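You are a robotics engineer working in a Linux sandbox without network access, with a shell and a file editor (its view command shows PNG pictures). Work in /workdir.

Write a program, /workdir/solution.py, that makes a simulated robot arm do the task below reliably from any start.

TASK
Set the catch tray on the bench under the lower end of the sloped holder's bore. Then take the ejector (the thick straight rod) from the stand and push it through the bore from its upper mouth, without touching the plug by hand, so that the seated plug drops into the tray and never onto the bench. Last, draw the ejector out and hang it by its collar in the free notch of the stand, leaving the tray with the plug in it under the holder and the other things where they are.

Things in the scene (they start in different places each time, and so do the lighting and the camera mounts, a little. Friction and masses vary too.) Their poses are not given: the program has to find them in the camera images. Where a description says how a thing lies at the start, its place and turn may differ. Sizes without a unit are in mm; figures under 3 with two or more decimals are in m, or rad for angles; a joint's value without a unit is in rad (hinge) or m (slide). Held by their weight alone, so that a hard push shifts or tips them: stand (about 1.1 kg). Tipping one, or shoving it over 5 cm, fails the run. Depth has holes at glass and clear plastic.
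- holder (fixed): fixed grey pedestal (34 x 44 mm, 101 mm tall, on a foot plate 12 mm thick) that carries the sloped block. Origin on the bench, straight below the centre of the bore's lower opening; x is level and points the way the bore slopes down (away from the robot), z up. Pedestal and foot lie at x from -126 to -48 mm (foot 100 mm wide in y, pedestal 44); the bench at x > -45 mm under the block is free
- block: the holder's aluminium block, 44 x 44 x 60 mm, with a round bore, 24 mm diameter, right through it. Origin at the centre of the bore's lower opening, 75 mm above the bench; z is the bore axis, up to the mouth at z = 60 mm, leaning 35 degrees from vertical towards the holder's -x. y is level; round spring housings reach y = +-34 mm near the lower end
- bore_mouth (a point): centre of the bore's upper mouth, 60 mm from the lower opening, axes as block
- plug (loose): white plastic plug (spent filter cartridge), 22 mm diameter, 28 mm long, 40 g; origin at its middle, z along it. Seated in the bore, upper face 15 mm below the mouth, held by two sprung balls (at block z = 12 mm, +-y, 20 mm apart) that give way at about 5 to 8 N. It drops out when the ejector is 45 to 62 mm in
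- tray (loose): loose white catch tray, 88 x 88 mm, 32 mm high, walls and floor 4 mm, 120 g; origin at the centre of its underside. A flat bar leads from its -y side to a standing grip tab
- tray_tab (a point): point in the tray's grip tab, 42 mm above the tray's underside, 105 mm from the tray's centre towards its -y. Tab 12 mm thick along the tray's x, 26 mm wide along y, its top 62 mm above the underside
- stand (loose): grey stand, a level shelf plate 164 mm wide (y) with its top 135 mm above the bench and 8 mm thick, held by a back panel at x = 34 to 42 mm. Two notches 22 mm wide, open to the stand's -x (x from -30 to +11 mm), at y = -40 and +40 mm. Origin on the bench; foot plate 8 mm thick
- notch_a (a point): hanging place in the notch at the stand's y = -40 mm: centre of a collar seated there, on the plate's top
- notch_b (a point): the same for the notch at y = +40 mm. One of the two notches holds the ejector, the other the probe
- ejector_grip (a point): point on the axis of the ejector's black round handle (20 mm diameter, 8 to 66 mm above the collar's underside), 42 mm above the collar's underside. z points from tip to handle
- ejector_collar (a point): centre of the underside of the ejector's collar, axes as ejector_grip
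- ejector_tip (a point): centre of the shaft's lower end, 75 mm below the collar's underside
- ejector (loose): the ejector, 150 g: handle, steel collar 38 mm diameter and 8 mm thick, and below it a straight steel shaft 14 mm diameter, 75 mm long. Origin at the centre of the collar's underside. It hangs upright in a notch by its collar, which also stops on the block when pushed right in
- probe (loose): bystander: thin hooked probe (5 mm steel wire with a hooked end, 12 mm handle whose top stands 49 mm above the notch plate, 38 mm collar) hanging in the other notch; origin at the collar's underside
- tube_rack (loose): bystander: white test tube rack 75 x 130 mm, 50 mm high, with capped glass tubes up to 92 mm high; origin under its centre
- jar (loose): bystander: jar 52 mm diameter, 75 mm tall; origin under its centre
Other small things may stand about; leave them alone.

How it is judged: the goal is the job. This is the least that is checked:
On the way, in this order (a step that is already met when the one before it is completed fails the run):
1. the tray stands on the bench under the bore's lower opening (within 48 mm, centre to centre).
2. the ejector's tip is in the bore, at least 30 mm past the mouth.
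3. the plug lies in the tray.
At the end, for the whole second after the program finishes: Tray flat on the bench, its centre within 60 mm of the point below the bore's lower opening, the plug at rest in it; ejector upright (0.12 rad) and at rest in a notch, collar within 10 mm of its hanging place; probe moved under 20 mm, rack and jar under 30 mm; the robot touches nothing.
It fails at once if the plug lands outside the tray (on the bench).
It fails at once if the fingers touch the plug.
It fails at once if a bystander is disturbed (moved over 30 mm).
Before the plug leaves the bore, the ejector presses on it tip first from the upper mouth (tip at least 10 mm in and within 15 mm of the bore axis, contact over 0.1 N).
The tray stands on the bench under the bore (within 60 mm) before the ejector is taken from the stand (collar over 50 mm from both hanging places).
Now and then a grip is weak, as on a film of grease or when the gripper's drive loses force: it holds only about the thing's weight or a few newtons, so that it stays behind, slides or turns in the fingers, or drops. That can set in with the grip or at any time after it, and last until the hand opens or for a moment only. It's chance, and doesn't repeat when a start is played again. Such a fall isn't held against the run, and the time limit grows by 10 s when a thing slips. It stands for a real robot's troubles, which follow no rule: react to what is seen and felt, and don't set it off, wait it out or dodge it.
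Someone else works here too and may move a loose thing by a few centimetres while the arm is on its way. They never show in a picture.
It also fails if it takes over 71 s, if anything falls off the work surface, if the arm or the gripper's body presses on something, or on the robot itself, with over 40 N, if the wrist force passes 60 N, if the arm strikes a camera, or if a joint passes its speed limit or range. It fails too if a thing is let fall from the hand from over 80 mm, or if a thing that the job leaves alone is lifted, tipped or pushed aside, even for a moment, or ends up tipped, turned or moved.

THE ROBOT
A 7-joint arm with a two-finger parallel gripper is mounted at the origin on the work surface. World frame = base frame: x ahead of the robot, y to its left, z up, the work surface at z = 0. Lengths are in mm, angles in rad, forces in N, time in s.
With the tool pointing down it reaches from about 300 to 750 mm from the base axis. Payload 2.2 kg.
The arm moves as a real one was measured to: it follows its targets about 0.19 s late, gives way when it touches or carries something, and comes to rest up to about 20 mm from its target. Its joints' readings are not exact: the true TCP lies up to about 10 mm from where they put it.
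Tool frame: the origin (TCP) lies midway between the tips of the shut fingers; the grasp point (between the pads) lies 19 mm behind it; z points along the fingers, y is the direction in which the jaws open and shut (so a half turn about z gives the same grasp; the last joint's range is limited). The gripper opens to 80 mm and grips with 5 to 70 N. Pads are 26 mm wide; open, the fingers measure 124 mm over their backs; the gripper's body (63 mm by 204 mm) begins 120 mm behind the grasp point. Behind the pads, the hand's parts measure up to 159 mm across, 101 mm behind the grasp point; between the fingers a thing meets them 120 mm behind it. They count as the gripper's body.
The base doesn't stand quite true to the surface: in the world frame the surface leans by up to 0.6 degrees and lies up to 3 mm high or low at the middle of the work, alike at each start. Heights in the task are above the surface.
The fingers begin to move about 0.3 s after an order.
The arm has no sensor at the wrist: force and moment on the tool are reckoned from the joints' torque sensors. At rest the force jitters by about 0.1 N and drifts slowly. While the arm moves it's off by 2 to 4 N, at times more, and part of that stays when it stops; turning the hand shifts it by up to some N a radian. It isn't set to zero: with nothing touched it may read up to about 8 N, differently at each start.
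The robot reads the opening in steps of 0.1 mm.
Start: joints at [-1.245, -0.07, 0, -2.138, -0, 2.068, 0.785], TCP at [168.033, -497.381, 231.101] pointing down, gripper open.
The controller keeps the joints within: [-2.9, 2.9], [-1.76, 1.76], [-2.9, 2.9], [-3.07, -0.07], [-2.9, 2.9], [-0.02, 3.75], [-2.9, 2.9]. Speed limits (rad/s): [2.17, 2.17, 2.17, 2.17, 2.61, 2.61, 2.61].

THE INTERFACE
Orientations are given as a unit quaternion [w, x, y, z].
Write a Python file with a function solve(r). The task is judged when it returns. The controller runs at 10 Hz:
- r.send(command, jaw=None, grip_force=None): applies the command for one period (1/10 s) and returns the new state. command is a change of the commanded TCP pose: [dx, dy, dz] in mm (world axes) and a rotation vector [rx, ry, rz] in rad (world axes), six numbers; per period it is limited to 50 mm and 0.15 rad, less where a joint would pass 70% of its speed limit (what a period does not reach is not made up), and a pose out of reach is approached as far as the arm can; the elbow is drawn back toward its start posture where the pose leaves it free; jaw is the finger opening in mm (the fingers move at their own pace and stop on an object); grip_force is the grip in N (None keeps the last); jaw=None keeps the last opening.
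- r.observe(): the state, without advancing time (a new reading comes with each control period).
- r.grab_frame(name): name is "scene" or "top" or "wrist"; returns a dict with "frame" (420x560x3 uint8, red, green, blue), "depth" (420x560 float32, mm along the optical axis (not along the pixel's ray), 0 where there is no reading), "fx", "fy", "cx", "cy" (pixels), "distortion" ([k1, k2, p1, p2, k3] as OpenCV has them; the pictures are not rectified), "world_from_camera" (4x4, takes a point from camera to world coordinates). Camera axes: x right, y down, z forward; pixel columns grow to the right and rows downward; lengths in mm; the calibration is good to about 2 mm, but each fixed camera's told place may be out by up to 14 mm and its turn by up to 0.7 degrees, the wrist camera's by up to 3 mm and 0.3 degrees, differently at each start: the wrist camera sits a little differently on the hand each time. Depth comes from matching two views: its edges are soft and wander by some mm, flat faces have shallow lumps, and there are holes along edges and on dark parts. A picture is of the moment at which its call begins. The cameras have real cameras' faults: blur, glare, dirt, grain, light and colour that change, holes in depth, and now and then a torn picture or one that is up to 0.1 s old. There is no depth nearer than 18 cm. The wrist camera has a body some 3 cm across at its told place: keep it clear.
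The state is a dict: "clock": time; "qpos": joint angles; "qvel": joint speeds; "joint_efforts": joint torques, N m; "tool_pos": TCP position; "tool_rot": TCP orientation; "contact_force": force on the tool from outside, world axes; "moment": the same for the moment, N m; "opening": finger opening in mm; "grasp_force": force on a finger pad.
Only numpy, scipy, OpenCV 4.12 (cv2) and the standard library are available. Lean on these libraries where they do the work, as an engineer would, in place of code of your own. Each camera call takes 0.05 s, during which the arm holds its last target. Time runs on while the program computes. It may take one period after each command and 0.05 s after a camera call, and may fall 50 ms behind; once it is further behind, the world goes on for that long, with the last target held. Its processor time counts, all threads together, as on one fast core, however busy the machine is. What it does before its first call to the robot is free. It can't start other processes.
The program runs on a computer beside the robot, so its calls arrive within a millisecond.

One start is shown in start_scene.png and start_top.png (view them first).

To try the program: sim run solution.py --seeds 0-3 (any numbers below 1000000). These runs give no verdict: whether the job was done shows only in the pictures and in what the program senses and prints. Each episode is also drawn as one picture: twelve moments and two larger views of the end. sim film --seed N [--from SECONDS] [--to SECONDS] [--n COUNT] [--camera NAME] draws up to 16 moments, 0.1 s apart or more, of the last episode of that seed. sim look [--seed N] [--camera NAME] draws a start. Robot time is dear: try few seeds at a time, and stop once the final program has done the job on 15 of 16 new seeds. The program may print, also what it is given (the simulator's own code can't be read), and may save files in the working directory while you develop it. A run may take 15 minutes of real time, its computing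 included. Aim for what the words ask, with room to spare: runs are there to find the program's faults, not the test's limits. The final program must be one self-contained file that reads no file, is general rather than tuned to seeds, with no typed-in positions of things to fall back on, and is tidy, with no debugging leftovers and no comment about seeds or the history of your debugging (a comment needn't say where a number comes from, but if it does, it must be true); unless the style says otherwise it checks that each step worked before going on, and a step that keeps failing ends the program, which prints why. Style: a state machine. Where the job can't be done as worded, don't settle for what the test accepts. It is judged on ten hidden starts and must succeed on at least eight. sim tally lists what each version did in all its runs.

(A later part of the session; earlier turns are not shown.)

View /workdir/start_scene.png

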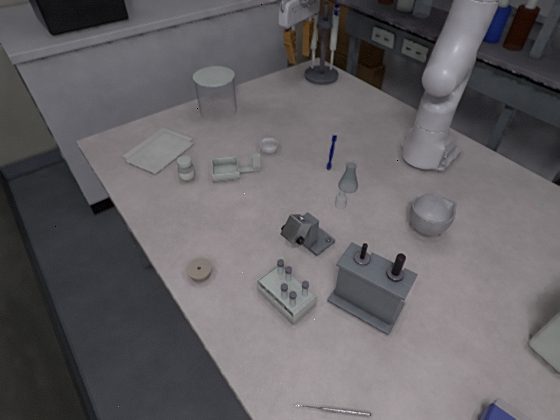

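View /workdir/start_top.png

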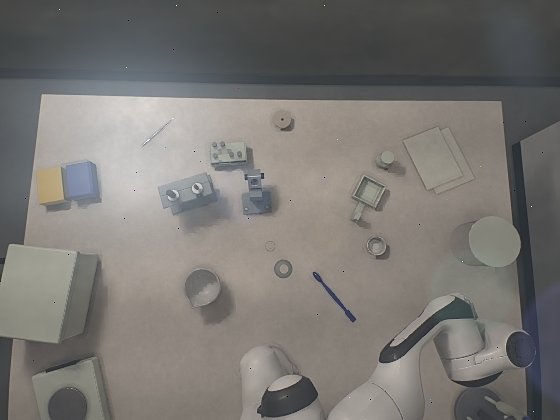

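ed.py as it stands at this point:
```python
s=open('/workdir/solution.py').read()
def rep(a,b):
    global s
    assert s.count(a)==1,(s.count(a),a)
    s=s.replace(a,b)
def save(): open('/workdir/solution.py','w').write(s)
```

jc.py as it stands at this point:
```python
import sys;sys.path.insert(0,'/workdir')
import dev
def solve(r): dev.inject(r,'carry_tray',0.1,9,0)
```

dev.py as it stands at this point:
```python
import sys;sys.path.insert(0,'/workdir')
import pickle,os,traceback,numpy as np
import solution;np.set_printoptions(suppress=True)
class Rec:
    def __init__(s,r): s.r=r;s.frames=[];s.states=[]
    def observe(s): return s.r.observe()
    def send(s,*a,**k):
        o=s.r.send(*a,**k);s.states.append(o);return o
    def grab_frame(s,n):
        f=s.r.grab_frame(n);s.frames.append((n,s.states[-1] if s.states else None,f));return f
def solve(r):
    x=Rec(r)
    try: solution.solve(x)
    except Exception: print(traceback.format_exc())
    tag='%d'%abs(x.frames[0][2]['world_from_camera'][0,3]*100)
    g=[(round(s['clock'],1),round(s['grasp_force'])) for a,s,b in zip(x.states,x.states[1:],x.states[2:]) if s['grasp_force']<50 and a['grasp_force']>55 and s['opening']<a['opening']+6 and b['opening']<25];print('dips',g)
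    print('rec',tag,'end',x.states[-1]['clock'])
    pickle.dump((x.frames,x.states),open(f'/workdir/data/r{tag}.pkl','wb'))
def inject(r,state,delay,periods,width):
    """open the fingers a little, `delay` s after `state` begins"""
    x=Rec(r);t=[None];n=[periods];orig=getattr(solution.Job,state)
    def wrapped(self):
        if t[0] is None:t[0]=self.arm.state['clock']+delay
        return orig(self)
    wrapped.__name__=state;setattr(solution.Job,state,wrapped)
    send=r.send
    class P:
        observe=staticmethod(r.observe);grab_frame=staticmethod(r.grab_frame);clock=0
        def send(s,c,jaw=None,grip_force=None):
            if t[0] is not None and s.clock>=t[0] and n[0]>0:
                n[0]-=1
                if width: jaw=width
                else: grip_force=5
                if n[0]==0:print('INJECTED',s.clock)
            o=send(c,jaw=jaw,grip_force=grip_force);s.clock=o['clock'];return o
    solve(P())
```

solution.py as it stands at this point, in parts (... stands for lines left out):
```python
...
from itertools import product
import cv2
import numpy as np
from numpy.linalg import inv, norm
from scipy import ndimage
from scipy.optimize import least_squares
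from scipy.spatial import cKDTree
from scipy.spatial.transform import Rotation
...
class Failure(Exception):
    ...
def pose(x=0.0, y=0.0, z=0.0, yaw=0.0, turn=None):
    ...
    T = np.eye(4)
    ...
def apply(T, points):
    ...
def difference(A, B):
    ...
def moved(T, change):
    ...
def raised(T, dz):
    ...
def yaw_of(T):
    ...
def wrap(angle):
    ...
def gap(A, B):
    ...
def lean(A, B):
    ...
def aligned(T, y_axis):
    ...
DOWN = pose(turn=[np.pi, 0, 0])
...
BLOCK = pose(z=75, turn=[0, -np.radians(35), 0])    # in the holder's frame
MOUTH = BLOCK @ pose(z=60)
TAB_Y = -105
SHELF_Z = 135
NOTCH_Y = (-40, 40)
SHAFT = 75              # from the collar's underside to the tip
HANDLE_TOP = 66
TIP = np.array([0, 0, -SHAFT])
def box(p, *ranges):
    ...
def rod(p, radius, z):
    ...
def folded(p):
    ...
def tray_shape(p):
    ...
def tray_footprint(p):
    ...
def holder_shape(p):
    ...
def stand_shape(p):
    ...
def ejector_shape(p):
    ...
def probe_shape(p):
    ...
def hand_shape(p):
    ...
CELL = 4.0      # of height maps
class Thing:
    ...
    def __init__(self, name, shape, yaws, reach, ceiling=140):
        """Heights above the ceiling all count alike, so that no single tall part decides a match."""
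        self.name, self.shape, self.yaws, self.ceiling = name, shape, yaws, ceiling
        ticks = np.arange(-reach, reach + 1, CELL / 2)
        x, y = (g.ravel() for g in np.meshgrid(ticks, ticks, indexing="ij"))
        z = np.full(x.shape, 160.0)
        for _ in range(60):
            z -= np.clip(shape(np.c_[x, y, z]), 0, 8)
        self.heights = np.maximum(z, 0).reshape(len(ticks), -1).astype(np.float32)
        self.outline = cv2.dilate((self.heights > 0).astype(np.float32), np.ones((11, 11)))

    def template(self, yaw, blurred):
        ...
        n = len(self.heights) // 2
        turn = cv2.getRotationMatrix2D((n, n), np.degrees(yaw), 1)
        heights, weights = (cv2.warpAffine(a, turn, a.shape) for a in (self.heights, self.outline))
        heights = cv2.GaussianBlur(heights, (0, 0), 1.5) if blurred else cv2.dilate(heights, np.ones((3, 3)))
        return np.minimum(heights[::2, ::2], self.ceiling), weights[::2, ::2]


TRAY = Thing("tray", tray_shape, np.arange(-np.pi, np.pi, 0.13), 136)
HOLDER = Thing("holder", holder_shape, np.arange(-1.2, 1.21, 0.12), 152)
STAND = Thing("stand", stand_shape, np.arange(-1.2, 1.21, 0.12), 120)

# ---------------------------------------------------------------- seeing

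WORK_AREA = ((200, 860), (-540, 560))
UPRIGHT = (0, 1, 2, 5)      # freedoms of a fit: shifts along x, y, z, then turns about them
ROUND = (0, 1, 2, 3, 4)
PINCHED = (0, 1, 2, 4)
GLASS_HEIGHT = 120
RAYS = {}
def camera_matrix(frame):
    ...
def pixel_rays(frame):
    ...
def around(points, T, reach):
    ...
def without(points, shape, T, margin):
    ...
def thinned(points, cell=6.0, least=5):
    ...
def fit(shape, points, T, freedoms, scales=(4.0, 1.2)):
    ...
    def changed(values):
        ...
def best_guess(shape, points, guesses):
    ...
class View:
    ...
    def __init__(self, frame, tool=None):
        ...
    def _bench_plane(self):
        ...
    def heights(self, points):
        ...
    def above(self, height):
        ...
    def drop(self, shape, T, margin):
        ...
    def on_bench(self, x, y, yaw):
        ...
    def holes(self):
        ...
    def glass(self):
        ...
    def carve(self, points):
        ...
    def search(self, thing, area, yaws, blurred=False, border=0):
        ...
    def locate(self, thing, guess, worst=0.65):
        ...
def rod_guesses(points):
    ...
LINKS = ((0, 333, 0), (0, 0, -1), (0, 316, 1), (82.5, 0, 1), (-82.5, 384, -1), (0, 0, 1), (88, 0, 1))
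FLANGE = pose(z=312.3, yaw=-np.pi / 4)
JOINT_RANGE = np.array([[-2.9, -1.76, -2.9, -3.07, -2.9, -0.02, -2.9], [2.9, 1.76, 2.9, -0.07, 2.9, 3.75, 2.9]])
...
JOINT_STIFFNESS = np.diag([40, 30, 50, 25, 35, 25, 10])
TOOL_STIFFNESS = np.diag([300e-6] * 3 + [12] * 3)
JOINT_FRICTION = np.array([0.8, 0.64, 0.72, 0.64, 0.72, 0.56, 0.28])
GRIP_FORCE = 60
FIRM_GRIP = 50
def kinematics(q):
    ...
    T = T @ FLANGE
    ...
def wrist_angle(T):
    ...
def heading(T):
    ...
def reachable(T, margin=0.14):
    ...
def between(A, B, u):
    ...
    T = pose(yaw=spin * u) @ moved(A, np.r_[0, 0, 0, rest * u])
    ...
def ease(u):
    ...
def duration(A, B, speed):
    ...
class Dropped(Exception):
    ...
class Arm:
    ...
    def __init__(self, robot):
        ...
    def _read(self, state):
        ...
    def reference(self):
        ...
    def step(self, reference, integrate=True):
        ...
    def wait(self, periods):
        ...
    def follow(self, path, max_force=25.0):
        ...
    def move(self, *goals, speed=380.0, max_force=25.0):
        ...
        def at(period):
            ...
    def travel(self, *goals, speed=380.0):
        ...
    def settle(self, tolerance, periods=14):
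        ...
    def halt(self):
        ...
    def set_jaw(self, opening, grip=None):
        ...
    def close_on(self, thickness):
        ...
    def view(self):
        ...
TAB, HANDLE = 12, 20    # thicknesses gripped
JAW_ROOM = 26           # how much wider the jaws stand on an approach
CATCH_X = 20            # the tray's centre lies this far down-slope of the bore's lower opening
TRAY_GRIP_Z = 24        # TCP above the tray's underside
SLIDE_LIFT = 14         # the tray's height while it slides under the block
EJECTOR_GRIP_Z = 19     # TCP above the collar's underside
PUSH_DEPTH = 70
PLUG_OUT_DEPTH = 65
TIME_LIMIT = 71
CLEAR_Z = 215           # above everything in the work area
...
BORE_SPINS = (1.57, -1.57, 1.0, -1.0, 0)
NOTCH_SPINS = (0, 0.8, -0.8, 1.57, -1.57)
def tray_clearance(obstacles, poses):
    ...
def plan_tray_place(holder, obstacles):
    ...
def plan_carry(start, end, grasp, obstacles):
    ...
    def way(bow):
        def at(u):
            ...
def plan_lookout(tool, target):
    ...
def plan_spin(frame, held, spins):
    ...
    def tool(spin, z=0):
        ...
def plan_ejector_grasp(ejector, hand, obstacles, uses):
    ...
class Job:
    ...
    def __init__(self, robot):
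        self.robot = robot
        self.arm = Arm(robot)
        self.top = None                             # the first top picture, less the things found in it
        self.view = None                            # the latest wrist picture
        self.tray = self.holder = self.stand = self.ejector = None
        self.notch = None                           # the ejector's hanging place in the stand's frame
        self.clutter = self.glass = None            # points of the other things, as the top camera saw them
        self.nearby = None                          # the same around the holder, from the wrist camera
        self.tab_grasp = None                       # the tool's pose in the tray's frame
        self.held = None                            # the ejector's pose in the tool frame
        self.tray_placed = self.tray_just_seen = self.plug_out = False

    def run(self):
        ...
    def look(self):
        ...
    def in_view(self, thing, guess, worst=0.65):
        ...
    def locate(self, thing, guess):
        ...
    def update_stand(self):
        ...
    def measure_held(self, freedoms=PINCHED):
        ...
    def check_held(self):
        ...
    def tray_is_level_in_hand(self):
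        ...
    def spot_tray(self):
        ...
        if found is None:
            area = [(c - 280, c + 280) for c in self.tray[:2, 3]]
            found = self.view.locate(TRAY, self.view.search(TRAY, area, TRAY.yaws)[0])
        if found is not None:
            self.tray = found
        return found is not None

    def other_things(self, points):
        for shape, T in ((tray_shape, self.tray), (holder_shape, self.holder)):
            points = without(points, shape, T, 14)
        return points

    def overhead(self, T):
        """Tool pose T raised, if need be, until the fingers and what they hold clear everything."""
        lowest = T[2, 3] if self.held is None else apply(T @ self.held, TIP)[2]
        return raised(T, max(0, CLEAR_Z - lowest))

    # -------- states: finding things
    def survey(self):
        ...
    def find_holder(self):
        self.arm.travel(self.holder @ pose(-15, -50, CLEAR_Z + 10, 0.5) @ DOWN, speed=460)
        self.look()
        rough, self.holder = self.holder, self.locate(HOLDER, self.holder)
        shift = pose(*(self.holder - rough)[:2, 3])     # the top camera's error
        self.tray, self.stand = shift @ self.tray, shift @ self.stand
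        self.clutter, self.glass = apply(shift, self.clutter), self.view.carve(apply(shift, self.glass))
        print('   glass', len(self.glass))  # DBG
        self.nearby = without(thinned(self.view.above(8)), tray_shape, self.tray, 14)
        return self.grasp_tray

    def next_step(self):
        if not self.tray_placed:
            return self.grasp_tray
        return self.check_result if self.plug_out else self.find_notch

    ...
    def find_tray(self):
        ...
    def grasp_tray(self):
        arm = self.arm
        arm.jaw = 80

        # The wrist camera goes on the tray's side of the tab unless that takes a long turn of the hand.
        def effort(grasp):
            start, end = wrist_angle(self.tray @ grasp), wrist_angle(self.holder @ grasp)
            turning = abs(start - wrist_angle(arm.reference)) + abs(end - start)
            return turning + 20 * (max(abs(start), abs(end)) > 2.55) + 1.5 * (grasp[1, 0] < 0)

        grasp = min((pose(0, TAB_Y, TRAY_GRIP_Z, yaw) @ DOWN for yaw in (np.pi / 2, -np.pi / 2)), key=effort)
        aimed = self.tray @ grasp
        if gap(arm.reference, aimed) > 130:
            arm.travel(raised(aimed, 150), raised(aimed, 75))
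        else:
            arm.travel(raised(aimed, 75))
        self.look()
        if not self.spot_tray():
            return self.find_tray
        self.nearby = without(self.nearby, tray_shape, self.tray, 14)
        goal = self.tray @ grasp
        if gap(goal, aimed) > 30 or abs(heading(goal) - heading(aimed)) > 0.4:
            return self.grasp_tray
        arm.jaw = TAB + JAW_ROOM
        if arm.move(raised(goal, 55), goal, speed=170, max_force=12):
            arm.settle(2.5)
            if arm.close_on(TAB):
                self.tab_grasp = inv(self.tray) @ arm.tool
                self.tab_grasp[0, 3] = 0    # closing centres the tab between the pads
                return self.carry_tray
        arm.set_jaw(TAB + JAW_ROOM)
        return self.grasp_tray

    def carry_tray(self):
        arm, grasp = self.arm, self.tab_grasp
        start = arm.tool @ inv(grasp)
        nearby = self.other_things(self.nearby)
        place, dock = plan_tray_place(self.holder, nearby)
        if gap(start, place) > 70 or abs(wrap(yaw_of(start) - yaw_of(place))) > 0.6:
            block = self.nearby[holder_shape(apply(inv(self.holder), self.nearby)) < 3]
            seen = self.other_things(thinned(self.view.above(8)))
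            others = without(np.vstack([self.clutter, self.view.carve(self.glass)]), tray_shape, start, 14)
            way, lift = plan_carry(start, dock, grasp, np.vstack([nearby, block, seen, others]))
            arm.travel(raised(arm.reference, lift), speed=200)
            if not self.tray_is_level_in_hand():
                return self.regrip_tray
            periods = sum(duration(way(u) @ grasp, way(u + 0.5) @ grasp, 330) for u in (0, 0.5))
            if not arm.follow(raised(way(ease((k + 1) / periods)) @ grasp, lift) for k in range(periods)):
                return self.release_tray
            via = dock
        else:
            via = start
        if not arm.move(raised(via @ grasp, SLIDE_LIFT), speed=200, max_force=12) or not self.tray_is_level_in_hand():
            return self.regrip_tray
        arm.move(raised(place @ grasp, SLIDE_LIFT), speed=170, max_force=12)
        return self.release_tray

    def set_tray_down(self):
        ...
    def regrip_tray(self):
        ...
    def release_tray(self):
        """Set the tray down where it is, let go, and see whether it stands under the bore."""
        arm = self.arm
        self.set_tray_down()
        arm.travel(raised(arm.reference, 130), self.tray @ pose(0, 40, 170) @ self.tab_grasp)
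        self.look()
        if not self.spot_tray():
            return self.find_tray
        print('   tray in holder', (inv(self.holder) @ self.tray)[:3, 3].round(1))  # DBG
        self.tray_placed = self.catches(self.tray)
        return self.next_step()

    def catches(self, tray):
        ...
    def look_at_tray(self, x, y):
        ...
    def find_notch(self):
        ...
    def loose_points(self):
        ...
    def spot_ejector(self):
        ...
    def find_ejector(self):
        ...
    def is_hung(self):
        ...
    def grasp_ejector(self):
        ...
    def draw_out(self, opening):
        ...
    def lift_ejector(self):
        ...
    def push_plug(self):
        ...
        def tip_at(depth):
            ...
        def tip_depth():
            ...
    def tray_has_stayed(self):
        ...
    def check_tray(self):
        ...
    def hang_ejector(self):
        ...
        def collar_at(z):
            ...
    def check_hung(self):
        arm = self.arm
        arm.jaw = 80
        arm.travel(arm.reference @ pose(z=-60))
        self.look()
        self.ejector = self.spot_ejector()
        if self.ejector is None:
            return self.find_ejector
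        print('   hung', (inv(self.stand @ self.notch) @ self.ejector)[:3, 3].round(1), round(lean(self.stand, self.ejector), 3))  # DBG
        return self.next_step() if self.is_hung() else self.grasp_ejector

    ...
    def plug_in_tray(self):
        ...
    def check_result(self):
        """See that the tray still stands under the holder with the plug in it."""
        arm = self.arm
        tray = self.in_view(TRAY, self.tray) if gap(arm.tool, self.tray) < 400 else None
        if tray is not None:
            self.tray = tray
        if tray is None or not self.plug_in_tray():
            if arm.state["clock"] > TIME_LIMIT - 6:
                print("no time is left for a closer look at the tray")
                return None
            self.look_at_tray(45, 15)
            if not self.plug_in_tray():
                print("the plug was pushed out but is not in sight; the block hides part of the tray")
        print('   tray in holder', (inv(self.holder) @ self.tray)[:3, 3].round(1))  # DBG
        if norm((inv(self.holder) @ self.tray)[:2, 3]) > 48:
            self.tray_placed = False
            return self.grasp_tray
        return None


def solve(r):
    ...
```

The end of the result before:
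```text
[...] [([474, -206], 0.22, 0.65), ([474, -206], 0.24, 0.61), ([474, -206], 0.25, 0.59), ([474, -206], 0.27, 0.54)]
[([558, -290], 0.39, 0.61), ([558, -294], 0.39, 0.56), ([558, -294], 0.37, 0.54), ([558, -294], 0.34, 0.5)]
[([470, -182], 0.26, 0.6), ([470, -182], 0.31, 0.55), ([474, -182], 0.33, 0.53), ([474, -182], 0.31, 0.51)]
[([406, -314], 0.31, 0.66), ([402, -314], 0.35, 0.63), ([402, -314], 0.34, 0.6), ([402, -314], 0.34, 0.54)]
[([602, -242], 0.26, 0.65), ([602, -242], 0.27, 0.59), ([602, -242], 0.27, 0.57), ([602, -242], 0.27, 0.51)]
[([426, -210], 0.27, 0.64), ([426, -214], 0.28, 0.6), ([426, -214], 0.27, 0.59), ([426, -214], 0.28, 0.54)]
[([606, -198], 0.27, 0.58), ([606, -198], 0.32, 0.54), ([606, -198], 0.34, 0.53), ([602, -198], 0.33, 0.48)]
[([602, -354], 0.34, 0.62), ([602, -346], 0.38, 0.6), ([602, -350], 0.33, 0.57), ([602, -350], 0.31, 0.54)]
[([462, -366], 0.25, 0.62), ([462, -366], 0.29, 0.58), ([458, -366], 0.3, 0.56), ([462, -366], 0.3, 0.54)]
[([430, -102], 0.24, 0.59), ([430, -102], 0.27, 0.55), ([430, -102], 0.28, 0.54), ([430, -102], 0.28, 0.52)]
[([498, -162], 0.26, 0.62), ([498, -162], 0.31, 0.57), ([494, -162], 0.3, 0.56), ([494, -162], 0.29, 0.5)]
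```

```bash
cd /workdir; python3 - <<'E'
from ed import *
rep("0.13), 136)","0.13), 136, ceiling=22)")
save()
E
cat > jc.py <<'E'
import sys;sys.path.insert(0,'/workdir')
import dev,solution
o=solution.Job.tray_is_level_in_hand;n=[0]
def f(s):
    n[0]+=1;return o(s) and n[0] not in (1,3)
solution.Job.tray_is_level_in_hand=f
solve=dev.solve
E
sim run jc.py --seeds 16-17 | grep -v "locate stand\|tops\|settle\|spot \[\|glass\|  spin\|held"
```

```text
seed 16: ran (57.9 s, 1.35 s of it while the program computed)
  peaks (forces smoothed over 0.04 s; joint_speed as a share of its limit): {'wrist_N': 10.13, 'joint_speed': 0.64}; upsets: ['tray was moved 20 mm at 2.3 s']
  printed:
      0.0 s  survey
       holder [558.0, -126.0] -0.12 0.09
       stand [358.0, 338.0] 0.72 0.17
       tray [574.0, -206.0] -0.54 0.39
      0.0 s  find_holder
       locate holder 0.1 0.95 6727 [ 570.5 -119.5    3.3] -0.066
      3.2 s  grasp_tray
       locate tray 0.19 1.0 17912 [ 604.7 -204.8    3.7] -0.52
       closed 9.792 60.0
      7.7 s  carry_tray
       place 0.0 99.0 [20.  0.] 0.0
       carry 82 71 0.45
       floor 12543 3.4
      9.0 s  regrip_tray
       closed 9.792 60.0
     12.8 s  carry_tray
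       place 0.0 99.0 [20.  0.] 0.0
       carry 139 139 0.45
       floor 12480 3.1
       floor 12493 3.1
     16.1 s  regrip_tray
       closed 9.792 60.0
     18.7 s  carry_tray
       place 0.0 99.0 [20.  0.] 0.0
       carry 44 44 -0.0
       floor 12432 2.7
       floor 12434 2.7
     21.8 s  release_tray
       locate tray 0.4 0.98 5508 [ 591.1 -121.5    3.3] -0.065
       tray in holder [20.7 -0.7 -0.3]
     25.0 s  find_notch
     28.2 s  grasp_ejector
       grasp 0.35 0
       closed 16.830000000000002 60.0
     32.6 s  lift_ejector
     33.8 s  push_plug
       locate holder 0.28 0.96 10441 [ 572.9 -120.9    5.8] -0.084
       stayed 0.99 4088 [20.2  3.   0.5] 4.4
       depth 71.1 True
     43.4 s  hang_ejector
     52.4 s  check_hung
       hung [-1.5  1.1 -0.2] 0.008
     53.4 s  check_result
       locate tray 0.39 0.98 5194 [ 593.9 -120.3    4.2] -0.066
       plug 202
       tray in holder [20.8  2.4 -1.9]
    done
    dips []
    rec 31135 end 56.4583
seed 17: ran (51.08 s, 1.38 s of it while the program computed)
  peaks (forces smoothed over 0.04 s; joint_speed as a share of its limit): {'wrist_N': 9.72, 'joint_speed': 0.57}
  printed:
      0.0 s  survey
       holder [486.0, -74.0] -0.12 0.04
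       stand [462.0, 242.0] -0.0 0.18
       tray [510.0, -278.0] 1.02 0.28
      0.0 s  find_holder
       locate holder 0.13 0.95 6908 [509.2 -91.8   4.3] -0.068
      3.0 s  grasp_tray
       locate tray 0.26 0.99 11495 [ 527.7 -303.3    4.3] 1.075
       closed 9.792 60.0
      7.9 s  carry_tray
       place 0.0 54.3 [20.  0.] 0.0
       carry 25 25 -1.14
       floor 157 4.0
      8.9 s  regrip_tray
       closed 9.792 60.0
     11.7 s  carry_tray
       place 0.0 54.3 [20.  0.] 0.0
       carry 82 82 -1.15
       floor 175 3.5
       floor 159 3.3
     15.4 s  regrip_tray
       closed 9.690000000000001 60.0
     18.0 s  carry_tray
       place 0.0 54.3 [20.  0.] 0.0
       carry 47 47 -0.01
       floor 132 2.3
       floor 138 2.4
     21.4 s  release_tray
       locate tray 0.4 0.99 5021 [532.3 -89.7   3.9] -0.066
       tray in holder [22.9  3.7 -0.8]
     24.5 s  find_notch
     27.3 s  grasp_ejector
       grasp 0.35 0
       closed 16.524 60.0
     31.5 s  lift_ejector
     32.7 s  push_plug
       locate holder 0.25 0.96 8931 [509.1 -95.3   6.8] -0.073
       stayed 0.98 3504 [21.6  8.9  0.5] 4.1
       depth 70.4 True
     41.4 s  hang_ejector
     48.6 s  check_hung
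       hung [-1.4  0.2 -0.2] 0.008
     49.6 s  check_result
       locate tray 0.45 0.97 6165 [544.9 -80.9   1.6] -0.067
       plug 396
       tray in holder [34.6 17.1 -5.5]
    done
    dips []
    rec 34121 end 49.5583
seed 16 drawn, picture: /workdir/pics/film_47_16.png
seed 17 drawn, picture: /workdir/pics/film_47_17.png
2 run
```

```bash
cd /workdir; python3 - <<'E'
from ed import *
import ed
def span(a,b,new):
    i=ed.s.index(a);j=ed.s.index(b,i);ed.s=ed.s[:i]+new+ed.s[j:]
span("        self.clutter = self.glass = None","        self.tab_grasp = None","""        self.clutter = None                         # points of the other things, as the top camera saw them
        self.unseen = None                          # those of them that the wrist camera has not looked at
        self.seen = None                            # points of all but the tray, from the wrist camera
        self.glass = None                           # points where there may be glass
""")
span("        self.clutter, self.glass = apply(shift","        return self.grasp_tray","""        self.clutter, self.glass = apply(shift, self.clutter), apply(shift, self.glass)
        self.unseen, self.seen = self.clutter, np.empty((0, 3))
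        self.map_obstacles()
""")
span("    def other_things","    def overhead",'''    def map_obstacles(self):
        """Let the latest picture replace what was known of the space that it shows."""
        self.glass, self.unseen, seen = (self.view.carve(points) for points in (self.glass, self.unseen, self.seen))
        self.seen = without(np.vstack([seen, thinned(self.view.above(8))]), tray_shape, self.tray, 14)

''')
rep("""        if not self.spot_tray():
            return self.find_tray
        self.nearby = without(self.nearby, tray_shape, self.tray, 14)
""","""        if not self.spot_tray():
            return self.find_tray
        self.map_obstacles()
""")
span("        nearby = self.other_things","            arm.travel(raised(arm.reference, lift)","""        place, dock = plan_tray_place(self.holder, without(self.seen, holder_shape, self.holder, 14))
        if gap(start, place) > 70 or abs(wrap(yaw_of(start) - yaw_of(place))) > 0.6:
            obstacles = without(np.vstack([self.seen, self.unseen, self.glass]), tray_shape, start, 14)
            way, lift = plan_carry(start, dock, grasp, np.vstack([obstacles, apply(self.holder, HOLDER.skin)]))
""")
rep("""        self.heights = np.maximum(z, 0)""","""        self.skin = np.c_[x, y, z][z > 1][::5]      # points on its top
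        self.heights = np.maximum(z, 0)""")
rep("""        self.tray_placed = self.catches(self.tray)
        return self.next_step()""","""        self.tray_placed = self.catches(self.tray)
        return self.next_step()""")
rep("""        return self.next_step() if self.is_hung() else self.grasp_ejector
""","""        print(f"the ejector's collar is {gap(self.ejector, self.stand @ self.notch):.1f} mm from its hanging place")
        return self.next_step() if self.is_hung() else self.grasp_ejector
""")
span("        if tray is None or not self.plug_in_tray():","            self.tray_placed = False","""        if tray is None or not self.plug_in_tray():
            if arm.state["clock"] > TIME_LIMIT - 6:
                print("no time is left for a closer look at the tray")
                return None
            self.look_at_tray(45, 15)
        offset = norm((inv(self.holder) @ self.tray)[:2, 3])
        plug = "is in it" if self.plug_in_tray() else "was pushed out but is not in sight"
        print(f"the tray stands {offset:.0f} mm from below the bore; the plug {plug}")
        if offset > 48:
""")
save()
E
cp solution.py dbg.py; sed -i 's/^import solution;/import dbg as solution;/' dev.py; sed -i '/# DBG$/d' solution.py; grep -n DBG solution.py; awk 'length>120' solution.py; sed -n '/^# -* planning/,$p' solution.py
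```

```text
        pixels = cv2.projectPoints(p[ahead], np.zeros(3), np.zeros(3), camera_matrix(self.frame), self.frame["distortion"])
        options.append((cost, holder @ pose(CATCH_X - back, -aside, 0, yaw), holder @ pose(CATCH_X - back + slant, -100, 0, yaw)))
# ---------------------------------------------------------------- planning

TAB, HANDLE = 12, 20    # thicknesses gripped
JAW_ROOM = 26           # how much wider the jaws stand on an approach
CATCH_X = 20            # the tray's centre lies this far down-slope of the bore's lower opening
TRAY_GRIP_Z = 24        # TCP above the tray's underside
SLIDE_LIFT = 14         # the tray's height while it slides under the block
EJECTOR_GRIP_Z = 19     # TCP above the collar's underside
PUSH_DEPTH = 70
PLUG_OUT_DEPTH = 65
TIME_LIMIT = 71
CLEAR_Z = 215           # above everything in the work area
# Turns of the hand about the ejector, best first. With the jaws in the plane of the bore's lean
# the pads bear the ejector's weight; at the notch the camera sees most from behind the stand.
BORE_SPINS = (1.57, -1.57, 1.0, -1.0, 0)
NOTCH_SPINS = (0, 0.8, -0.8, 1.57, -1.57)


def tray_clearance(obstacles, poses):
    return min(tray_footprint(apply(inv(T), obstacles)).min(initial=99) for T in poses)


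def plan_tray_place(holder, obstacles):
    """Where to set the tray, and a place beside the block to slide it in from, clear of the obstacles."""
    obstacles = obstacles[around(obstacles, holder, 280)]
    options = []
    for back, aside, yaw, slant in product((0, 5, 10), (0, 8, 16), (0, -0.2, 0.2, -0.4, 0.4), (0, -15)):
        cost = back / 2 + aside / 3 + abs(yaw) * 12 + abs(slant) / 10
        options.append((cost, holder @ pose(CATCH_X - back, -aside, 0, yaw), holder @ pose(CATCH_X - back + slant, -100, 0, yaw)))
    best = (np.inf,)
    for cost, place, dock in sorted(options, key=lambda option: option[0]):
        if cost >= best[0]:
            break
        room = tray_clearance(obstacles, [place, (place + dock) / 2, dock])
        total = cost + 2 * max(0, 14 - room)
        if total < best[0]:
            best = (total, room, place, dock)
    if best[1] < 3:
        raise Failure("there is no room for the tray under the holder")
    return best[2:]


def plan_carry(start, end, grasp, obstacles):
    """The lowest of some curved ways for the tray: its pose as a function of progress, and the lift it needs."""
    spin = heading(end @ grasp) - heading(start @ grasp)
    tilt = difference(pose(yaw=-spin) @ end, start)[3:]

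    def way(bow):
        def at(u):
            T = pose(yaw=spin * u) @ moved(start, np.r_[0, 0, 0, tilt * u])
            T[:3, 3] = start[:3, 3] + u * (end - start)[:3, 3] + np.sin(np.pi * u) * np.r_[bow, 0]
            return T
        return at

    obstacles = obstacles[around(obstacles, (start + end) / 2, gap(start, end) / 2 + 230)]
    # What is close to the tray at either end counts only if the way comes closer still.
    margin = np.minimum(tray_footprint(apply(inv(start), obstacles)), tray_footprint(apply(inv(end), obstacles)))
    margin = np.clip(margin - 2, 3, 14)
    best = (np.inf,)
    for bow in sorted(product((0, -45, 45, -90, 90), repeat=2), key=norm):
        if 0.25 * norm(bow) + 25 >= best[0]:
            break
        poses = [way(bow)(u) for u in np.linspace(0, 1, 15)]
        tops = [p[tray_footprint(p) < margin, 2].max(initial=0) for p in (apply(inv(T), obstacles) for T in poses)]
        lift = 25 + max(tops)
        cost = lift + 0.25 * norm(bow) + 5 * max(0, max(norm((T @ grasp)[:2, 3]) for T in poses) - 770)
        if cost < best[0]:
            best = (cost, way(bow), lift)
    return best[1:]


def plan_lookout(tool, target):
    """The tool pose, shifted so that the wrist camera sees the target past the fingers."""
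    x, _, z = apply(inv(tool), target[:3, 3])
    return tool @ pose(min(0, x - 15), 0, min(0, z - 125))


def plan_spin(frame, held, spins):
    """The first turn about the frame's z axis with which the arm can lower the held ejector along it; or None."""
    def tool(spin, z=0):
        return frame @ pose(z=z, yaw=spin) @ inv(held)

    if lean(held, DOWN) > 0.5:      # held well aslant: keep the hand upright and the last joint near mid-range
        spins = sorted(np.arange(-np.pi, np.pi, 0.35),
                       key=lambda spin: 2 * lean(tool(spin), DOWN) + 0.3 * abs(wrist_angle(tool(spin))))
    for spin in spins:
        if abs(wrist_angle(tool(spin))) < 2.6 and all(reachable(tool(spin, z)) for z in (0, SHAFT + 65)):
            return spin
    return None


def plan_ejector_grasp(ejector, hand, obstacles, uses):
    """A tool pose on the handle, as nearly in line with it as reach, free room and the later uses allow."""
    obstacles = without(obstacles[around(obstacles, ejector, 260)], ejector_shape, ejector, 6)
    standing = ejector[2, 2] > 0.6
    # The jaws open level across a lying ejector; otherwise the hand turns as little as it can.
    ejector = aligned(ejector, -hand[:3, 1] if standing else np.cross([0, 0, 1], ejector[:3, 2]))
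    for slant in (0, 0.35, 0.65, 0.85, 1.05, -0.65, -0.85, -1.05):
        share = abs(np.sin(slant))
        grasp = pose(z=EJECTOR_GRIP_Z + 22 * share, turn=[0, slant, 0]) @ DOWN @ pose(z=10 * share)
        for spin in (0, 0.8, -0.8, 1.57, -1.57, np.pi):
            tool = ejector @ pose(yaw=spin) @ grasp
            if lean(tool, DOWN) > 0.9 or (not standing and abs(tool[2, 1]) > 0.2) or abs(wrist_angle(tool)) > 2.6:
                continue
            approach = [tool @ pose(z=-back) for back in (0, 35, 70)]
            if (all(hand_shape(apply(inv(T), obstacles)).min(initial=99) > 2 for T in approach)
                    and all(reachable(T) for T in approach[::2])):
                if all(plan_spin(frame, inv(grasp), spins) is not None for frame, spins in uses):
                    return tool
                break
    raise Failure("the ejector lies where the hand cannot get a useful grip on it")


# ---------------------------------------------------------------- the job

class Job:
    """Each state is a method that does one step, checks it and returns the next state."""

    def __init__(self, robot):
        self.robot = robot
        self.arm = Arm(robot)
        self.top = None                             # the first top picture, less the things found in it
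        self.view = None                            # the latest wrist picture
        self.tray = self.holder = self.stand = self.ejector = None
        self.notch = None                           # the ejector's hanging place in the stand's frame
        self.clutter = None                         # points of the other things, as the top camera saw them
        self.unseen = None                          # those of them that the wrist camera has not looked at
        self.seen = None                            # points of all but the tray, from the wrist camera
        self.glass = None                           # points where there may be glass
        self.tab_grasp = None                       # the tool's pose in the tray's frame
        self.held = None                            # the ejector's pose in the tool frame
        self.tray_placed = self.tray_just_seen = self.plug_out = False

    def run(self):
        state, visits = self.survey, {}
        while state:
            visits[state] = visits.get(state, 0) + 1
            if visits[state] > 6:
                raise Failure(f"step '{state.__name__}' keeps failing")
            print(f"{self.arm.state['clock']:5.1f} s  {state.__name__}")
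            try:
                state = state()
            except Dropped:
                state = self.release_tray if self.held is None else self.find_ejector

    # -------- looking

    def look(self):
        self.view = self.arm.view()

    def in_view(self, thing, guess, worst=0.65):
        """A thing's pose in the latest picture, or None."""
        if self.held is not None:
            self.view.drop(ejector_shape, self.arm.tool @ self.held, 8)
        if thing is TRAY:
            self.view.drop(holder_shape, self.holder, 10)
        return self.view.locate(thing, guess, worst)

    def locate(self, thing, guess):
        """A thing's pose in the latest picture or, failing that, in new ones from a little further back."""
        for _ in range(3):
            found = self.in_view(thing, guess)
            if found is not None:
                return found
            self.arm.travel(self.arm.reference @ pose(-12, 8, -20))
            self.look()
        raise Failure(f"the {thing.name} is not where it was expected")

    def update_stand(self):
        """Follow the stand if the latest picture shows most of it; a part could be taken for another part."""
        found = self.in_view(STAND, self.stand, worst=0.4)
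        if found is not None:
            self.stand = found

    def measure_held(self, freedoms=PINCHED):
        """Update how the ejector sits in the hand from the latest picture; False if it is not made out."""
        points = self.view.above(10)
        points = without(without(points, holder_shape, self.holder, 4), stand_shape, self.stand, 5)
        points = apply(inv(self.arm.tool), points)
        points = points[box(points, (-110, 130), (-26, 26), (-20, 150)) < 0]
        pads = pose(z=-15)
        turns = np.arange(-0.48, 0.5, 0.08) if 4 in freedoms else [0]
        guesses = [pads @ pose(turn=[0, turn, 0]) @ inv(pads) @ self.held @ pose(z=-slide)
                   for turn in turns for slide in range(-15, 45, 5)]
        T, share, count = fit(ejector_shape, points, best_guess(ejector_shape, points, guesses), freedoms)
        if share < 0.8 or count < 150:
            return False
        self.held, self.arm.point = T, apply(T, TIP)
        return True

    def check_held(self):
        for _ in range(3):
            self.look()
            if self.measure_held():
                return
        print("the ejector is hard to make out in the hand; going by its last pose")

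    def tray_is_level_in_hand(self):
        self.look()
        p = apply(self.tab_grasp @ inv(self.arm.tool), self.view.points)
        floor = p[box(p, (-30, 30), (-32, 32)) < 0, 2]
        return len(floor) < 20 or abs(np.median(floor) - 4) < 9

    def spot_tray(self):
        """Update the tray's pose from the latest picture, searching widely if it is not about where it was."""
        found = self.in_view(TRAY, self.tray)
        if found is None:
            area = [(c - 280, c + 280) for c in self.tray[:2, 3]]
            found = self.view.locate(TRAY, self.view.search(TRAY, area, TRAY.yaws)[0])
        if found is not None:
            self.tray = found
        return found is not None

    def map_obstacles(self):
        """Let the latest picture replace what was known of the space that it shows."""
        self.glass, self.unseen, seen = (self.view.carve(points) for points in (self.glass, self.unseen, self.seen))
        self.seen = without(np.vstack([seen, thinned(self.view.above(8))]), tray_shape, self.tray, 14)

    def overhead(self, T):
        """Tool pose T raised, if need be, until the fingers and what they hold clear everything."""
        lowest = T[2, 3] if self.held is None else apply(T @ self.held, TIP)[2]
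        return raised(T, max(0, CLEAR_Z - lowest))

    # -------- states: finding things

    def survey(self):
        self.top = view = View(self.robot.grab_frame("top"))
        found = []
        for thing in (HOLDER, STAND, TRAY):
            T, mismatch = view.search(thing, WORK_AREA, thing.yaws, blurred=True)
            if mismatch > 0.65:
                return self.survey
            found.append(T)
            view.drop(thing.shape, T, 14)
        self.holder, self.stand, self.tray = found
        points = view.above(12)
        points = points[(box(points, *WORK_AREA) < 0) & (points[:, 2] < 260)]
        points = points[box(apply(inv(self.stand), points), (-40, 64), (-82, 82)) > 16]
        self.clutter = thinned(points, least=1)
        self.clutter[:, 2] = view.heights(self.clutter)
        self.glass = view.glass()
        return self.find_holder

    def find_holder(self):
        self.arm.travel(self.holder @ pose(-15, -50, CLEAR_Z + 10, 0.5) @ DOWN, speed=460)
        self.look()
        rough, self.holder = self.holder, self.locate(HOLDER, self.holder)
        shift = pose(*(self.holder - rough)[:2, 3])     # the top camera's error
        self.tray, self.stand = shift @ self.tray, shift @ self.stand
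        self.clutter, self.glass = apply(shift, self.clutter), apply(shift, self.glass)
        self.unseen, self.seen = self.clutter, np.empty((0, 3))
        self.map_obstacles()
        return self.grasp_tray

    def next_step(self):
        if not self.tray_placed:
            return self.grasp_tray
        return self.check_result if self.plug_out else self.find_notch

    # -------- states: the tray

    def find_tray(self):
        """The tray is not where it was thought to be: take a wider view, then try the next likeliest place."""
        self.arm.jaw = 80
        x, y = self.tray[:2, 3]
        self.arm.travel(self.overhead(self.arm.reference), pose(min(x, 680) - 30, y, 280) @ DOWN)
        self.look()
        if self.spot_tray():
            return self.grasp_tray
        self.tray = self.top.search(TRAY, WORK_AREA, TRAY.yaws, blurred=True)[0]
        self.top.drop(tray_shape, self.tray, 14)
        return self.find_tray

    def grasp_tray(self):
        arm = self.arm
        arm.jaw = 80

        # The wrist camera goes on the tray's side of the tab unless that takes a long turn of the hand.
        def effort(grasp):
            start, end = wrist_angle(self.tray @ grasp), wrist_angle(self.holder @ grasp)
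            turning = abs(start - wrist_angle(arm.reference)) + abs(end - start)
            return turning + 20 * (max(abs(start), abs(end)) > 2.55) + 1.5 * (grasp[1, 0] < 0)

        grasp = min((pose(0, TAB_Y, TRAY_GRIP_Z, yaw) @ DOWN for yaw in (np.pi / 2, -np.pi / 2)), key=effort)
        aimed = self.tray @ grasp
        if gap(arm.reference, aimed) > 130:
            arm.travel(raised(aimed, 150), raised(aimed, 75))
        else:
            arm.travel(raised(aimed, 75))
        self.look()
        if not self.spot_tray():
            return self.find_tray
        self.map_obstacles()
        goal = self.tray @ grasp
        if gap(goal, aimed) > 30 or abs(heading(goal) - heading(aimed)) > 0.4:
            return self.grasp_tray
        arm.jaw = TAB + JAW_ROOM
        if arm.move(raised(goal, 55), goal, speed=170, max_force=12):
            arm.settle(2.5)
            if arm.close_on(TAB):
                self.tab_grasp = inv(self.tray) @ arm.tool
                self.tab_grasp[0, 3] = 0    # closing centres the tab between the pads
                return self.carry_tray
        arm.set_jaw(TAB + JAW_ROOM)
        return self.grasp_tray

    def carry_tray(self):
        arm, grasp = self.arm, self.tab_grasp
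        start = arm.tool @ inv(grasp)
        place, dock = plan_tray_place(self.holder, without(self.seen, holder_shape, self.holder, 14))
        if gap(start, place) > 70 or abs(wrap(yaw_of(start) - yaw_of(place))) > 0.6:
            obstacles = without(np.vstack([self.seen, self.unseen, self.glass]), tray_shape, start, 14)
            way, lift = plan_carry(start, dock, grasp, np.vstack([obstacles, apply(self.holder, HOLDER.skin)]))
            arm.travel(raised(arm.reference, lift), speed=200)
            if not self.tray_is_level_in_hand():
                return self.regrip_tray
            periods = sum(duration(way(u) @ grasp, way(u + 0.5) @ grasp, 330) for u in (0, 0.5))
            if not arm.follow(raised(way(ease((k + 1) / periods)) @ grasp, lift) for k in range(periods)):
                return self.release_tray
            via = dock
        else:
            via = start
        if not arm.move(raised(via @ grasp, SLIDE_LIFT), speed=200, max_force=12) or not self.tray_is_level_in_hand():
            return self.regrip_tray
        arm.move(raised(place @ grasp, SLIDE_LIFT), speed=170, max_force=12)
        return self.release_tray

    def set_tray_down(self):
        arm = self.arm
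        arm.holding = False
        arm.halt()
        T = arm.reference @ inv(self.tab_grasp)
        self.tray = self.view.on_bench(*T[:2, 3], yaw_of(T))
        if arm.opening > 3:
            arm.move(raised(arm.reference, self.tray[2, 3] - T[2, 3]), speed=70, max_force=9)
        arm.set_jaw(TAB + JAW_ROOM)

    def regrip_tray(self):
        """The tray has sagged in the fingers: set it down where it is and grip it afresh."""
        self.set_tray_down()
        if self.arm.move(self.tray @ self.tab_grasp, speed=120, max_force=12) and self.arm.close_on(TAB):
            return self.carry_tray
        return self.release_tray

    def release_tray(self):
        """Set the tray down where it is, let go, and see whether it stands under the bore."""
        arm = self.arm
        self.set_tray_down()
        arm.travel(raised(arm.reference, 130), self.tray @ pose(0, 40, 170) @ self.tab_grasp)
        self.look()
        if not self.spot_tray():
            return self.find_tray
        self.tray_placed = self.catches(self.tray)
        return self.next_step()

    def catches(self, tray):
        """Whether a tray at this pose is safely in the plug's way."""
        x, y = (inv(self.holder) @ tray)[:2, 3]
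        return 6 < x < 32 and abs(y) < 21

    def look_at_tray(self, x, y):
        """Locate the tray with the TCP above this place in the holder's frame."""
        arm = self.arm
        arm.travel(self.overhead(arm.reference), self.overhead(self.holder @ pose(x, y, CLEAR_Z) @ DOWN))
        self.look()
        self.tray = self.locate(TRAY, self.tray)

    # -------- states: the ejector

    def find_notch(self):
        """Look down on the stand; the ejector is the taller of the two things that hang in it."""
        self.arm.jaw = 80
        self.arm.travel(self.overhead(self.arm.reference), self.stand @ pose(-15, 0, 250) @ DOWN)
        self.look()
        self.stand = self.locate(STAND, self.stand)
        p = apply(inv(self.stand), self.view.above(SHELF_Z))
        tops = [np.sum(rod(p - [0, y, SHELF_Z], 18, (56, HANDLE_TOP + 6)) < 0) for y in NOTCH_Y]
        if max(tops) < 25:
            return self.find_notch
        self.notch = pose(0, NOTCH_Y[np.argmax(tops)], SHELF_Z)
        self.ejector = self.stand @ self.notch
        return self.grasp_ejector

    def loose_points(self):
        """The points of the latest picture that are not bench, holder, stand, probe or tray."""
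        points = self.view.above(6)
        probe = self.stand @ pose(0, -self.notch[1, 3], SHELF_Z)
        for shape, T, margin in ((holder_shape, self.holder, 5), (stand_shape, self.stand, 4),
                                 (probe_shape, probe, 4), (tray_shape, self.tray, 5)):
            points = without(points, shape, T, margin)
        return points

    def spot_ejector(self):
        """The ejector's pose in the latest picture, be it in its notch, in the bore or fallen; or None."""
        self.update_stand()
        points = self.loose_points()
        places = [self.stand @ self.notch]
        bore = self.holder @ MOUTH
        places.append(best_guess(ejector_shape, points[around(points, bore, 130)],
                                 [bore @ pose(z=z) for z in range(0, SHAFT - 10, 4)]))
        for guess in places:
            T, share, count = fit(ejector_shape, points, guess, ROUND)
            if share > 0.88 and count > 250:
                return T
        new = points[cKDTree(self.clutter[:, :2]).query(points[:, :2], distance_upper_bound=12)[0] > 12]
        for guess in rod_guesses(new[box(new, *WORK_AREA) < 0]):
            T, share, count = fit(ejector_shape, points, guess, ROUND, scales=(6.0, 3.0, 1.2))
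            if share > 0.85 and count > 400:
                return T
        return None

    def find_ejector(self):
        """The ejector has left the hand: look for it here, then over the bench around stand and holder."""
        arm = self.arm
        self.held = None
        arm.jaw = 80
        arm.halt()
        here = arm.reference @ pose(z=-70)
        middle = (self.holder[:2, 3] + self.stand[:2, 3]) / 2
        places = [here[:2, 3], middle + [40, 0], middle - [110, 0], self.holder[:2, 3] - [30, 130]]
        for T in [here] + [pose(x, y, 290, np.arctan2(y, x)) @ DOWN for x, y in places]:
            arm.travel(T)
            self.look()
            self.ejector = self.spot_ejector()
            if self.ejector is not None:
                wanted = self.tray_placed and not self.plug_out
                return self.grasp_ejector if wanted or not self.is_hung() else self.next_step()
        raise Failure("the ejector is nowhere to be seen")

    def is_hung(self):
        place = self.stand @ self.notch
        return gap(self.ejector, place) < 6.5 and lean(self.ejector, place) < 0.09

    def grasp_ejector(self):
        arm = self.arm
        arm.jaw = HANDLE + JAW_ROOM
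        uses = [(self.stand @ self.notch, NOTCH_SPINS)] + [(self.holder @ MOUTH, BORE_SPINS)] * (not self.plug_out)
        self.glass = self.view.carve(self.glass)
        seen = thinned(self.view.points[around(self.view.points, self.ejector, 260)], least=3)
        aimed = plan_ejector_grasp(self.ejector, arm.reference, np.vstack([seen, self.glass, self.clutter]), uses)
        hover = aimed @ pose(z=-68)
        if norm(difference(hover, arm.reference)[:2]) > 70 or abs(heading(hover) - heading(arm.reference)) > 0.6:
            arm.travel(self.overhead(arm.reference), self.overhead(hover @ pose(z=-20)), hover)
        else:
            arm.travel(hover)
        self.look()
        before, self.ejector = self.ejector, self.spot_ejector()
        if self.ejector is None:
            return self.find_ejector
        if lean(self.ejector, self.stand) < 0.1:    # a hanging ejector is as upright as the stand
            self.ejector[:3, :3] = self.stand[:3, :3]
        self.ejector = aligned(self.ejector, before[:3, 1])
        if gap(self.ejector, before) > 12 or lean(self.ejector, before) > 0.2:
            return self.grasp_ejector
        goal = self.ejector @ inv(before) @ aimed
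        if arm.move(goal, speed=130, max_force=11):
            arm.settle(2.0)
            if arm.close_on(HANDLE):
                self.held = aligned(inv(arm.tool) @ self.ejector, np.array([0, -1, 0]))
                return self.lift_ejector
        arm.set_jaw(HANDLE + JAW_ROOM)
        return self.grasp_ejector

    def draw_out(self, opening):
        """Draw the ejector out along the z axis of an opening until its tip is seen to be clear."""
        arm = self.arm
        for _ in range(3):
            clear = apply(inv(opening) @ arm.reference @ self.held, TIP)[2]
            if clear > 10:
                return
            arm.move(moved(arm.reference, np.r_[opening[:3, 2] * (24 - clear), 0, 0, 0]), speed=170, max_force=18)
            self.check_held()
        raise Failure("the ejector does not come free")

    def lift_ejector(self):
        """Draw the ejector out of the notch or the bore, or lift it straight up if it lies."""
        if self.ejector[2, 2] > 0.6:
            self.draw_out(self.ejector)
        else:
            self.arm.travel(raised(self.arm.reference, 40), speed=150)
            self.check_held()
        return self.push_plug if self.tray_placed and not self.plug_out else self.hang_ejector

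    def push_plug(self):
        arm = self.arm
        spin = plan_spin(self.holder @ MOUTH, self.held, BORE_SPINS)
        if spin is None:    # it has turned in the fingers: hang it up and take it afresh
            return self.hang_ejector

        def tip_at(depth):
            return self.holder @ MOUTH @ pose(z=SHAFT - depth, yaw=spin) @ inv(self.held)

        def tip_depth():
            return -apply(inv(self.holder @ MOUTH) @ arm.tool @ self.held, TIP)[2]

        lookout = plan_lookout(tip_at(-55), self.holder @ MOUTH)
        if gap(arm.reference, lookout) < 70 and lean(arm.reference, lookout) < 0.3:
            arm.travel(lookout)
        else:
            arm.travel(self.overhead(arm.reference), self.overhead(lookout), lookout)
        self.check_held()
        self.holder = self.locate(HOLDER, self.holder)
        if not self.tray_just_seen and not self.tray_has_stayed():
            return self.check_tray
        self.tray_just_seen = False

        if gap(arm.reference, tip_at(-55)) > 30:
            arm.travel(tip_at(-55))
        arm.travel(tip_at(-7), speed=150)
        arm.settle(1.8)
        free = arm.move(tip_at(PUSH_DEPTH), speed=50, max_force=20)
        for _ in range(3):      # the ejector may slide back in the fingers instead of moving the plug
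            if tip_depth() < 10:
                break
            self.look()
            self.measure_held(freedoms=(2,))
            self.plug_out = tip_depth() > PLUG_OUT_DEPTH
            if self.plug_out or not free:
                break
            free = arm.move(tip_at(PUSH_DEPTH + 2), speed=40, max_force=20)
        self.draw_out(self.holder @ MOUTH)
        return self.hang_ejector if self.plug_out else self.push_plug

    def tray_has_stayed(self):
        """Whether the part of the tray that shows beside the block is where it was."""
        self.view.drop(holder_shape, self.holder, 10)
        T, share, count = fit(tray_shape, self.view.above(3), self.tray, UPRIGHT)
        return share > 0.88 and count > 300 and gap(T, self.tray) < 20 and self.catches(T)

    def check_tray(self):
        """Take a better look at the tray before pushing; if it has shifted, hang the ejector up and reset it."""
        self.look_at_tray(-10, 50)
        self.tray_placed = self.tray_just_seen = self.catches(self.tray)
        return self.push_plug if self.tray_placed else self.hang_ejector

    def hang_ejector(self):
        arm = self.arm
        spin = plan_spin(self.stand @ self.notch, self.held, NOTCH_SPINS)
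        if spin is None:
            raise Failure("the arm cannot bring the ejector to its notch as it is held")

        def collar_at(z):
            return self.stand @ self.notch @ pose(-1, 0, z, spin) @ inv(self.held)

        above = self.overhead(collar_at(0))
        arm.travel(self.overhead(arm.reference), self.overhead(plan_lookout(above, self.stand @ self.notch)))
        self.check_held()
        self.stand = self.locate(STAND, self.stand)
        for _ in range(3):
            aimed = collar_at(SHAFT + 14)
            if norm(difference(aimed, arm.reference)[:2]) > 35:
                arm.travel(raised(aimed, arm.reference[2, 3] - aimed[2, 3]))
            arm.travel(aimed, speed=200)
            self.check_held()
            self.update_stand()
            if gap(collar_at(SHAFT + 14), aimed) < 12:
                break
        arm.travel(collar_at(SHAFT + 7), speed=100)
        arm.settle(1.6)
        arm.move(collar_at(0.5), speed=95, max_force=9)
        if gap(arm.tool, collar_at(0)) > 30:    # the tip has met the shelf
            return self.hang_ejector
        arm.settle(2.0, periods=5)
        arm.set_jaw(HANDLE + JAW_ROOM)
        self.held = None
        arm.travel(arm.reference @ pose(z=-30), speed=200)
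        return self.check_hung

    def check_hung(self):
        arm = self.arm
        arm.jaw = 80
        arm.travel(arm.reference @ pose(z=-60))
        self.look()
        self.ejector = self.spot_ejector()
        if self.ejector is None:
            return self.find_ejector
        print(f"the ejector's collar is {gap(self.ejector, self.stand @ self.notch):.1f} mm from its hanging place")
        return self.next_step() if self.is_hung() else self.grasp_ejector

    # -------- states: the end

    def plug_in_tray(self):
        p = apply(inv(self.tray), self.view.points)
        count = np.sum(box(p, (-35, 35), (-35, 35), (14, 36)) < 0)
        return count > 25

    def check_result(self):
        """See that the tray still stands under the holder with the plug in it."""
        arm = self.arm
        tray = self.in_view(TRAY, self.tray) if gap(arm.tool, self.tray) < 400 else None
        if tray is not None:
            self.tray = tray
        if tray is None or not self.plug_in_tray():
            if arm.state["clock"] > TIME_LIMIT - 6:
                print("no time is left for a closer look at the tray")
                return None
            self.look_at_tray(45, 15)
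        offset = norm((inv(self.holder) @ self.tray)[:2, 3])
        plug = "is in it" if self.plug_in_tray() else "was pushed out but is not in sight"
        print(f"the tray stands {offset:.0f} mm from below the bore; the plug {plug}")
        if offset > 48:
            self.tray_placed = False
            return self.grasp_tray
        return None


def solve(r):
    try:
        Job(r).run()
        print("done")
    except Failure as failure:
        print(f"giving up: {failure}")
```

```bash
cd /workdir; python3 - <<'E'
from ed import *
rep("""        pixels = cv2.projectPoints(p[ahead], np.zeros(3), np.zeros(3), camera_matrix(self.frame), self.frame["distortion"])
""","""        lens = camera_matrix(self.frame), self.frame["distortion"]
        pixels = cv2.projectPoints(p[ahead], np.zeros(3), np.zeros(3), *lens)
""")
rep("""        options.append((cost, holder @ pose(CATCH_X - back, -aside, 0, yaw), holder @ pose(CATCH_X - back + slant, -100, 0, yaw)))
""","""        x = CATCH_X - back
        options.append((cost, holder @ pose(x, -aside, 0, yaw), holder @ pose(x + slant, -100, 0, yaw)))
""")
rep("""        if self.ejector[2, 2] > 0.6:
            self.draw_out(self.ejector)
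""","""        tip = apply(self.held, TIP)
        if self.ejector[2, 2] > 0.6:
            self.draw_out(self.ejector)
""")
rep("""            self.check_held()
        return self.push_plug if self.tray_placed and not""","""            self.check_held()
        slipping = norm(apply(self.held, TIP) - tip) > 9 or self.arm.state["grasp_force"] < FIRM_GRIP
        if slipping and self.is_hung():     # still above its notch: put it back and take it afresh
            print("the grip on the ejector is weak")
            return self.hang_ejector
        return self.push_plug if self.tray_placed and not""")
rep("""        count = np.sum(box(p, (-35, 35), (-35, 35), (14, 36)) < 0)
        return count > 25""","""        return np.sum(box(p, (-35, 35), (-35, 35), (14, 36)) < 0) > 25""")
rep("""        arm.move(collar_at(0.5), speed=95, max_force=9)
""","""        arm.move(collar_at(0.5), speed=95, max_force=9)
""")
rep("PLUG_OUT_DEPTH = 65\n","PLUG_OUT_DEPTH = 65     # the plug cannot stay in the bore with the tip this far in\n")
rep("PUSH_DEPTH = 70\n","PUSH_DEPTH = 70         # of the tip past the mouth\n")
rep("CLEAR_Z = 215           # above everything in the work area","CLEAR_Z = 215           # above the handles in the stand")
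save()
E
cat > summ.sh <<'E'
python3 - "$1" <<'P'
import sys,re
for l in open(sys.argv[1]):
    l=l.rstrip()
    m=re.match(r'\s+(\d+\.\d) s  (\w+)',l)
    if m: print(f'{m[2]}@{m[1]}',end=' ')
    elif 'printed' not in l: print('\n' if 'collar' in l or 'tray stands' in l or 'giving' in l or 'weak' in l else '',l.strip().replace("(forces smoothed over 0.04 s; joint_speed as a share of its limit)",""),sep='')
P
E
sim run solution.py --seeds 100-103 > f1.txt; sh summ.sh f1.txt
```

```text
seed 100: ran (46.52 s, 1.37 s of it while the program computed)
peaks : {'wrist_N': 3.71, 'joint_speed': 0.57}
survey@0.0 find_holder@0.0 grasp_tray@3.3 carry_tray@9.4 release_tray@15.9 find_notch@19.2 grasp_ejector@22.1 lift_ejector@25.8 push_plug@27.0 hang_ejector@36.4 check_hung@44.0 
the ejector's collar is 0.8 mm from its hanging place
check_result@45.0 
the tray stands 31 mm from below the bore; the plug is in it
done
seed 101: ran (43.15 s, 1.4 s of it while the program computed)
peaks : {'wrist_N': 9.62, 'joint_speed': 0.64}
survey@0.0 find_holder@0.0 grasp_tray@3.4 carry_tray@8.2 release_tray@11.5 find_notch@14.6 grasp_ejector@17.3 lift_ejector@22.0 push_plug@23.2 hang_ejector@32.6 check_hung@40.7 
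the ejector's collar is 1.9 mm from its hanging place
check_result@41.7 
the tray stands 28 mm from below the bore; the plug is in it
done
seed 102: ran (47.04 s, 1.29 s of it while the program computed)
peaks : {'wrist_N': 8.54, 'joint_speed': 0.64}; upsets: ['tray was moved 26 mm at 2.0 s']
survey@0.0 find_holder@0.0 grasp_tray@3.2 grasp_tray@5.2 carry_tray@9.1 release_tray@13.1 find_notch@16.1 grasp_ejector@19.1 lift_ejector@23.5 push_plug@24.7 hang_ejector@33.9 check_hung@42.4 
the ejector's collar is 1.8 mm from its hanging place
check_result@43.4 
the tray stands 23 mm from below the bore; the plug is in it
done
seed 103: ran (47.19 s, 1.39 s of it while the program computed)
peaks : {'wrist_N': 9.7, 'joint_speed': 0.7}; upsets: ['tray was moved 18 mm at 2.2 s']
survey@0.0 find_holder@0.0 grasp_tray@3.7 carry_tray@8.9 release_tray@12.4 find_notch@15.5 grasp_ejector@18.9 lift_ejector@23.4 push_plug@24.9 hang_ejector@34.0 check_hung@42.3 
the ejector's collar is 1.5 mm from its hanging place
check_result@43.3 
the tray stands 24 mm from below the bore; the plug is in it
done
seed 100 drawn, picture: /workdir/pics/film_51_100.png
seed 101 drawn, picture: /workdir/pics/film_51_101.png
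seed 102 drawn, picture: /workdir/pics/film_51_102.png
seed 103 drawn, picture: /workdir/pics/film_51_103.png
4 run
```

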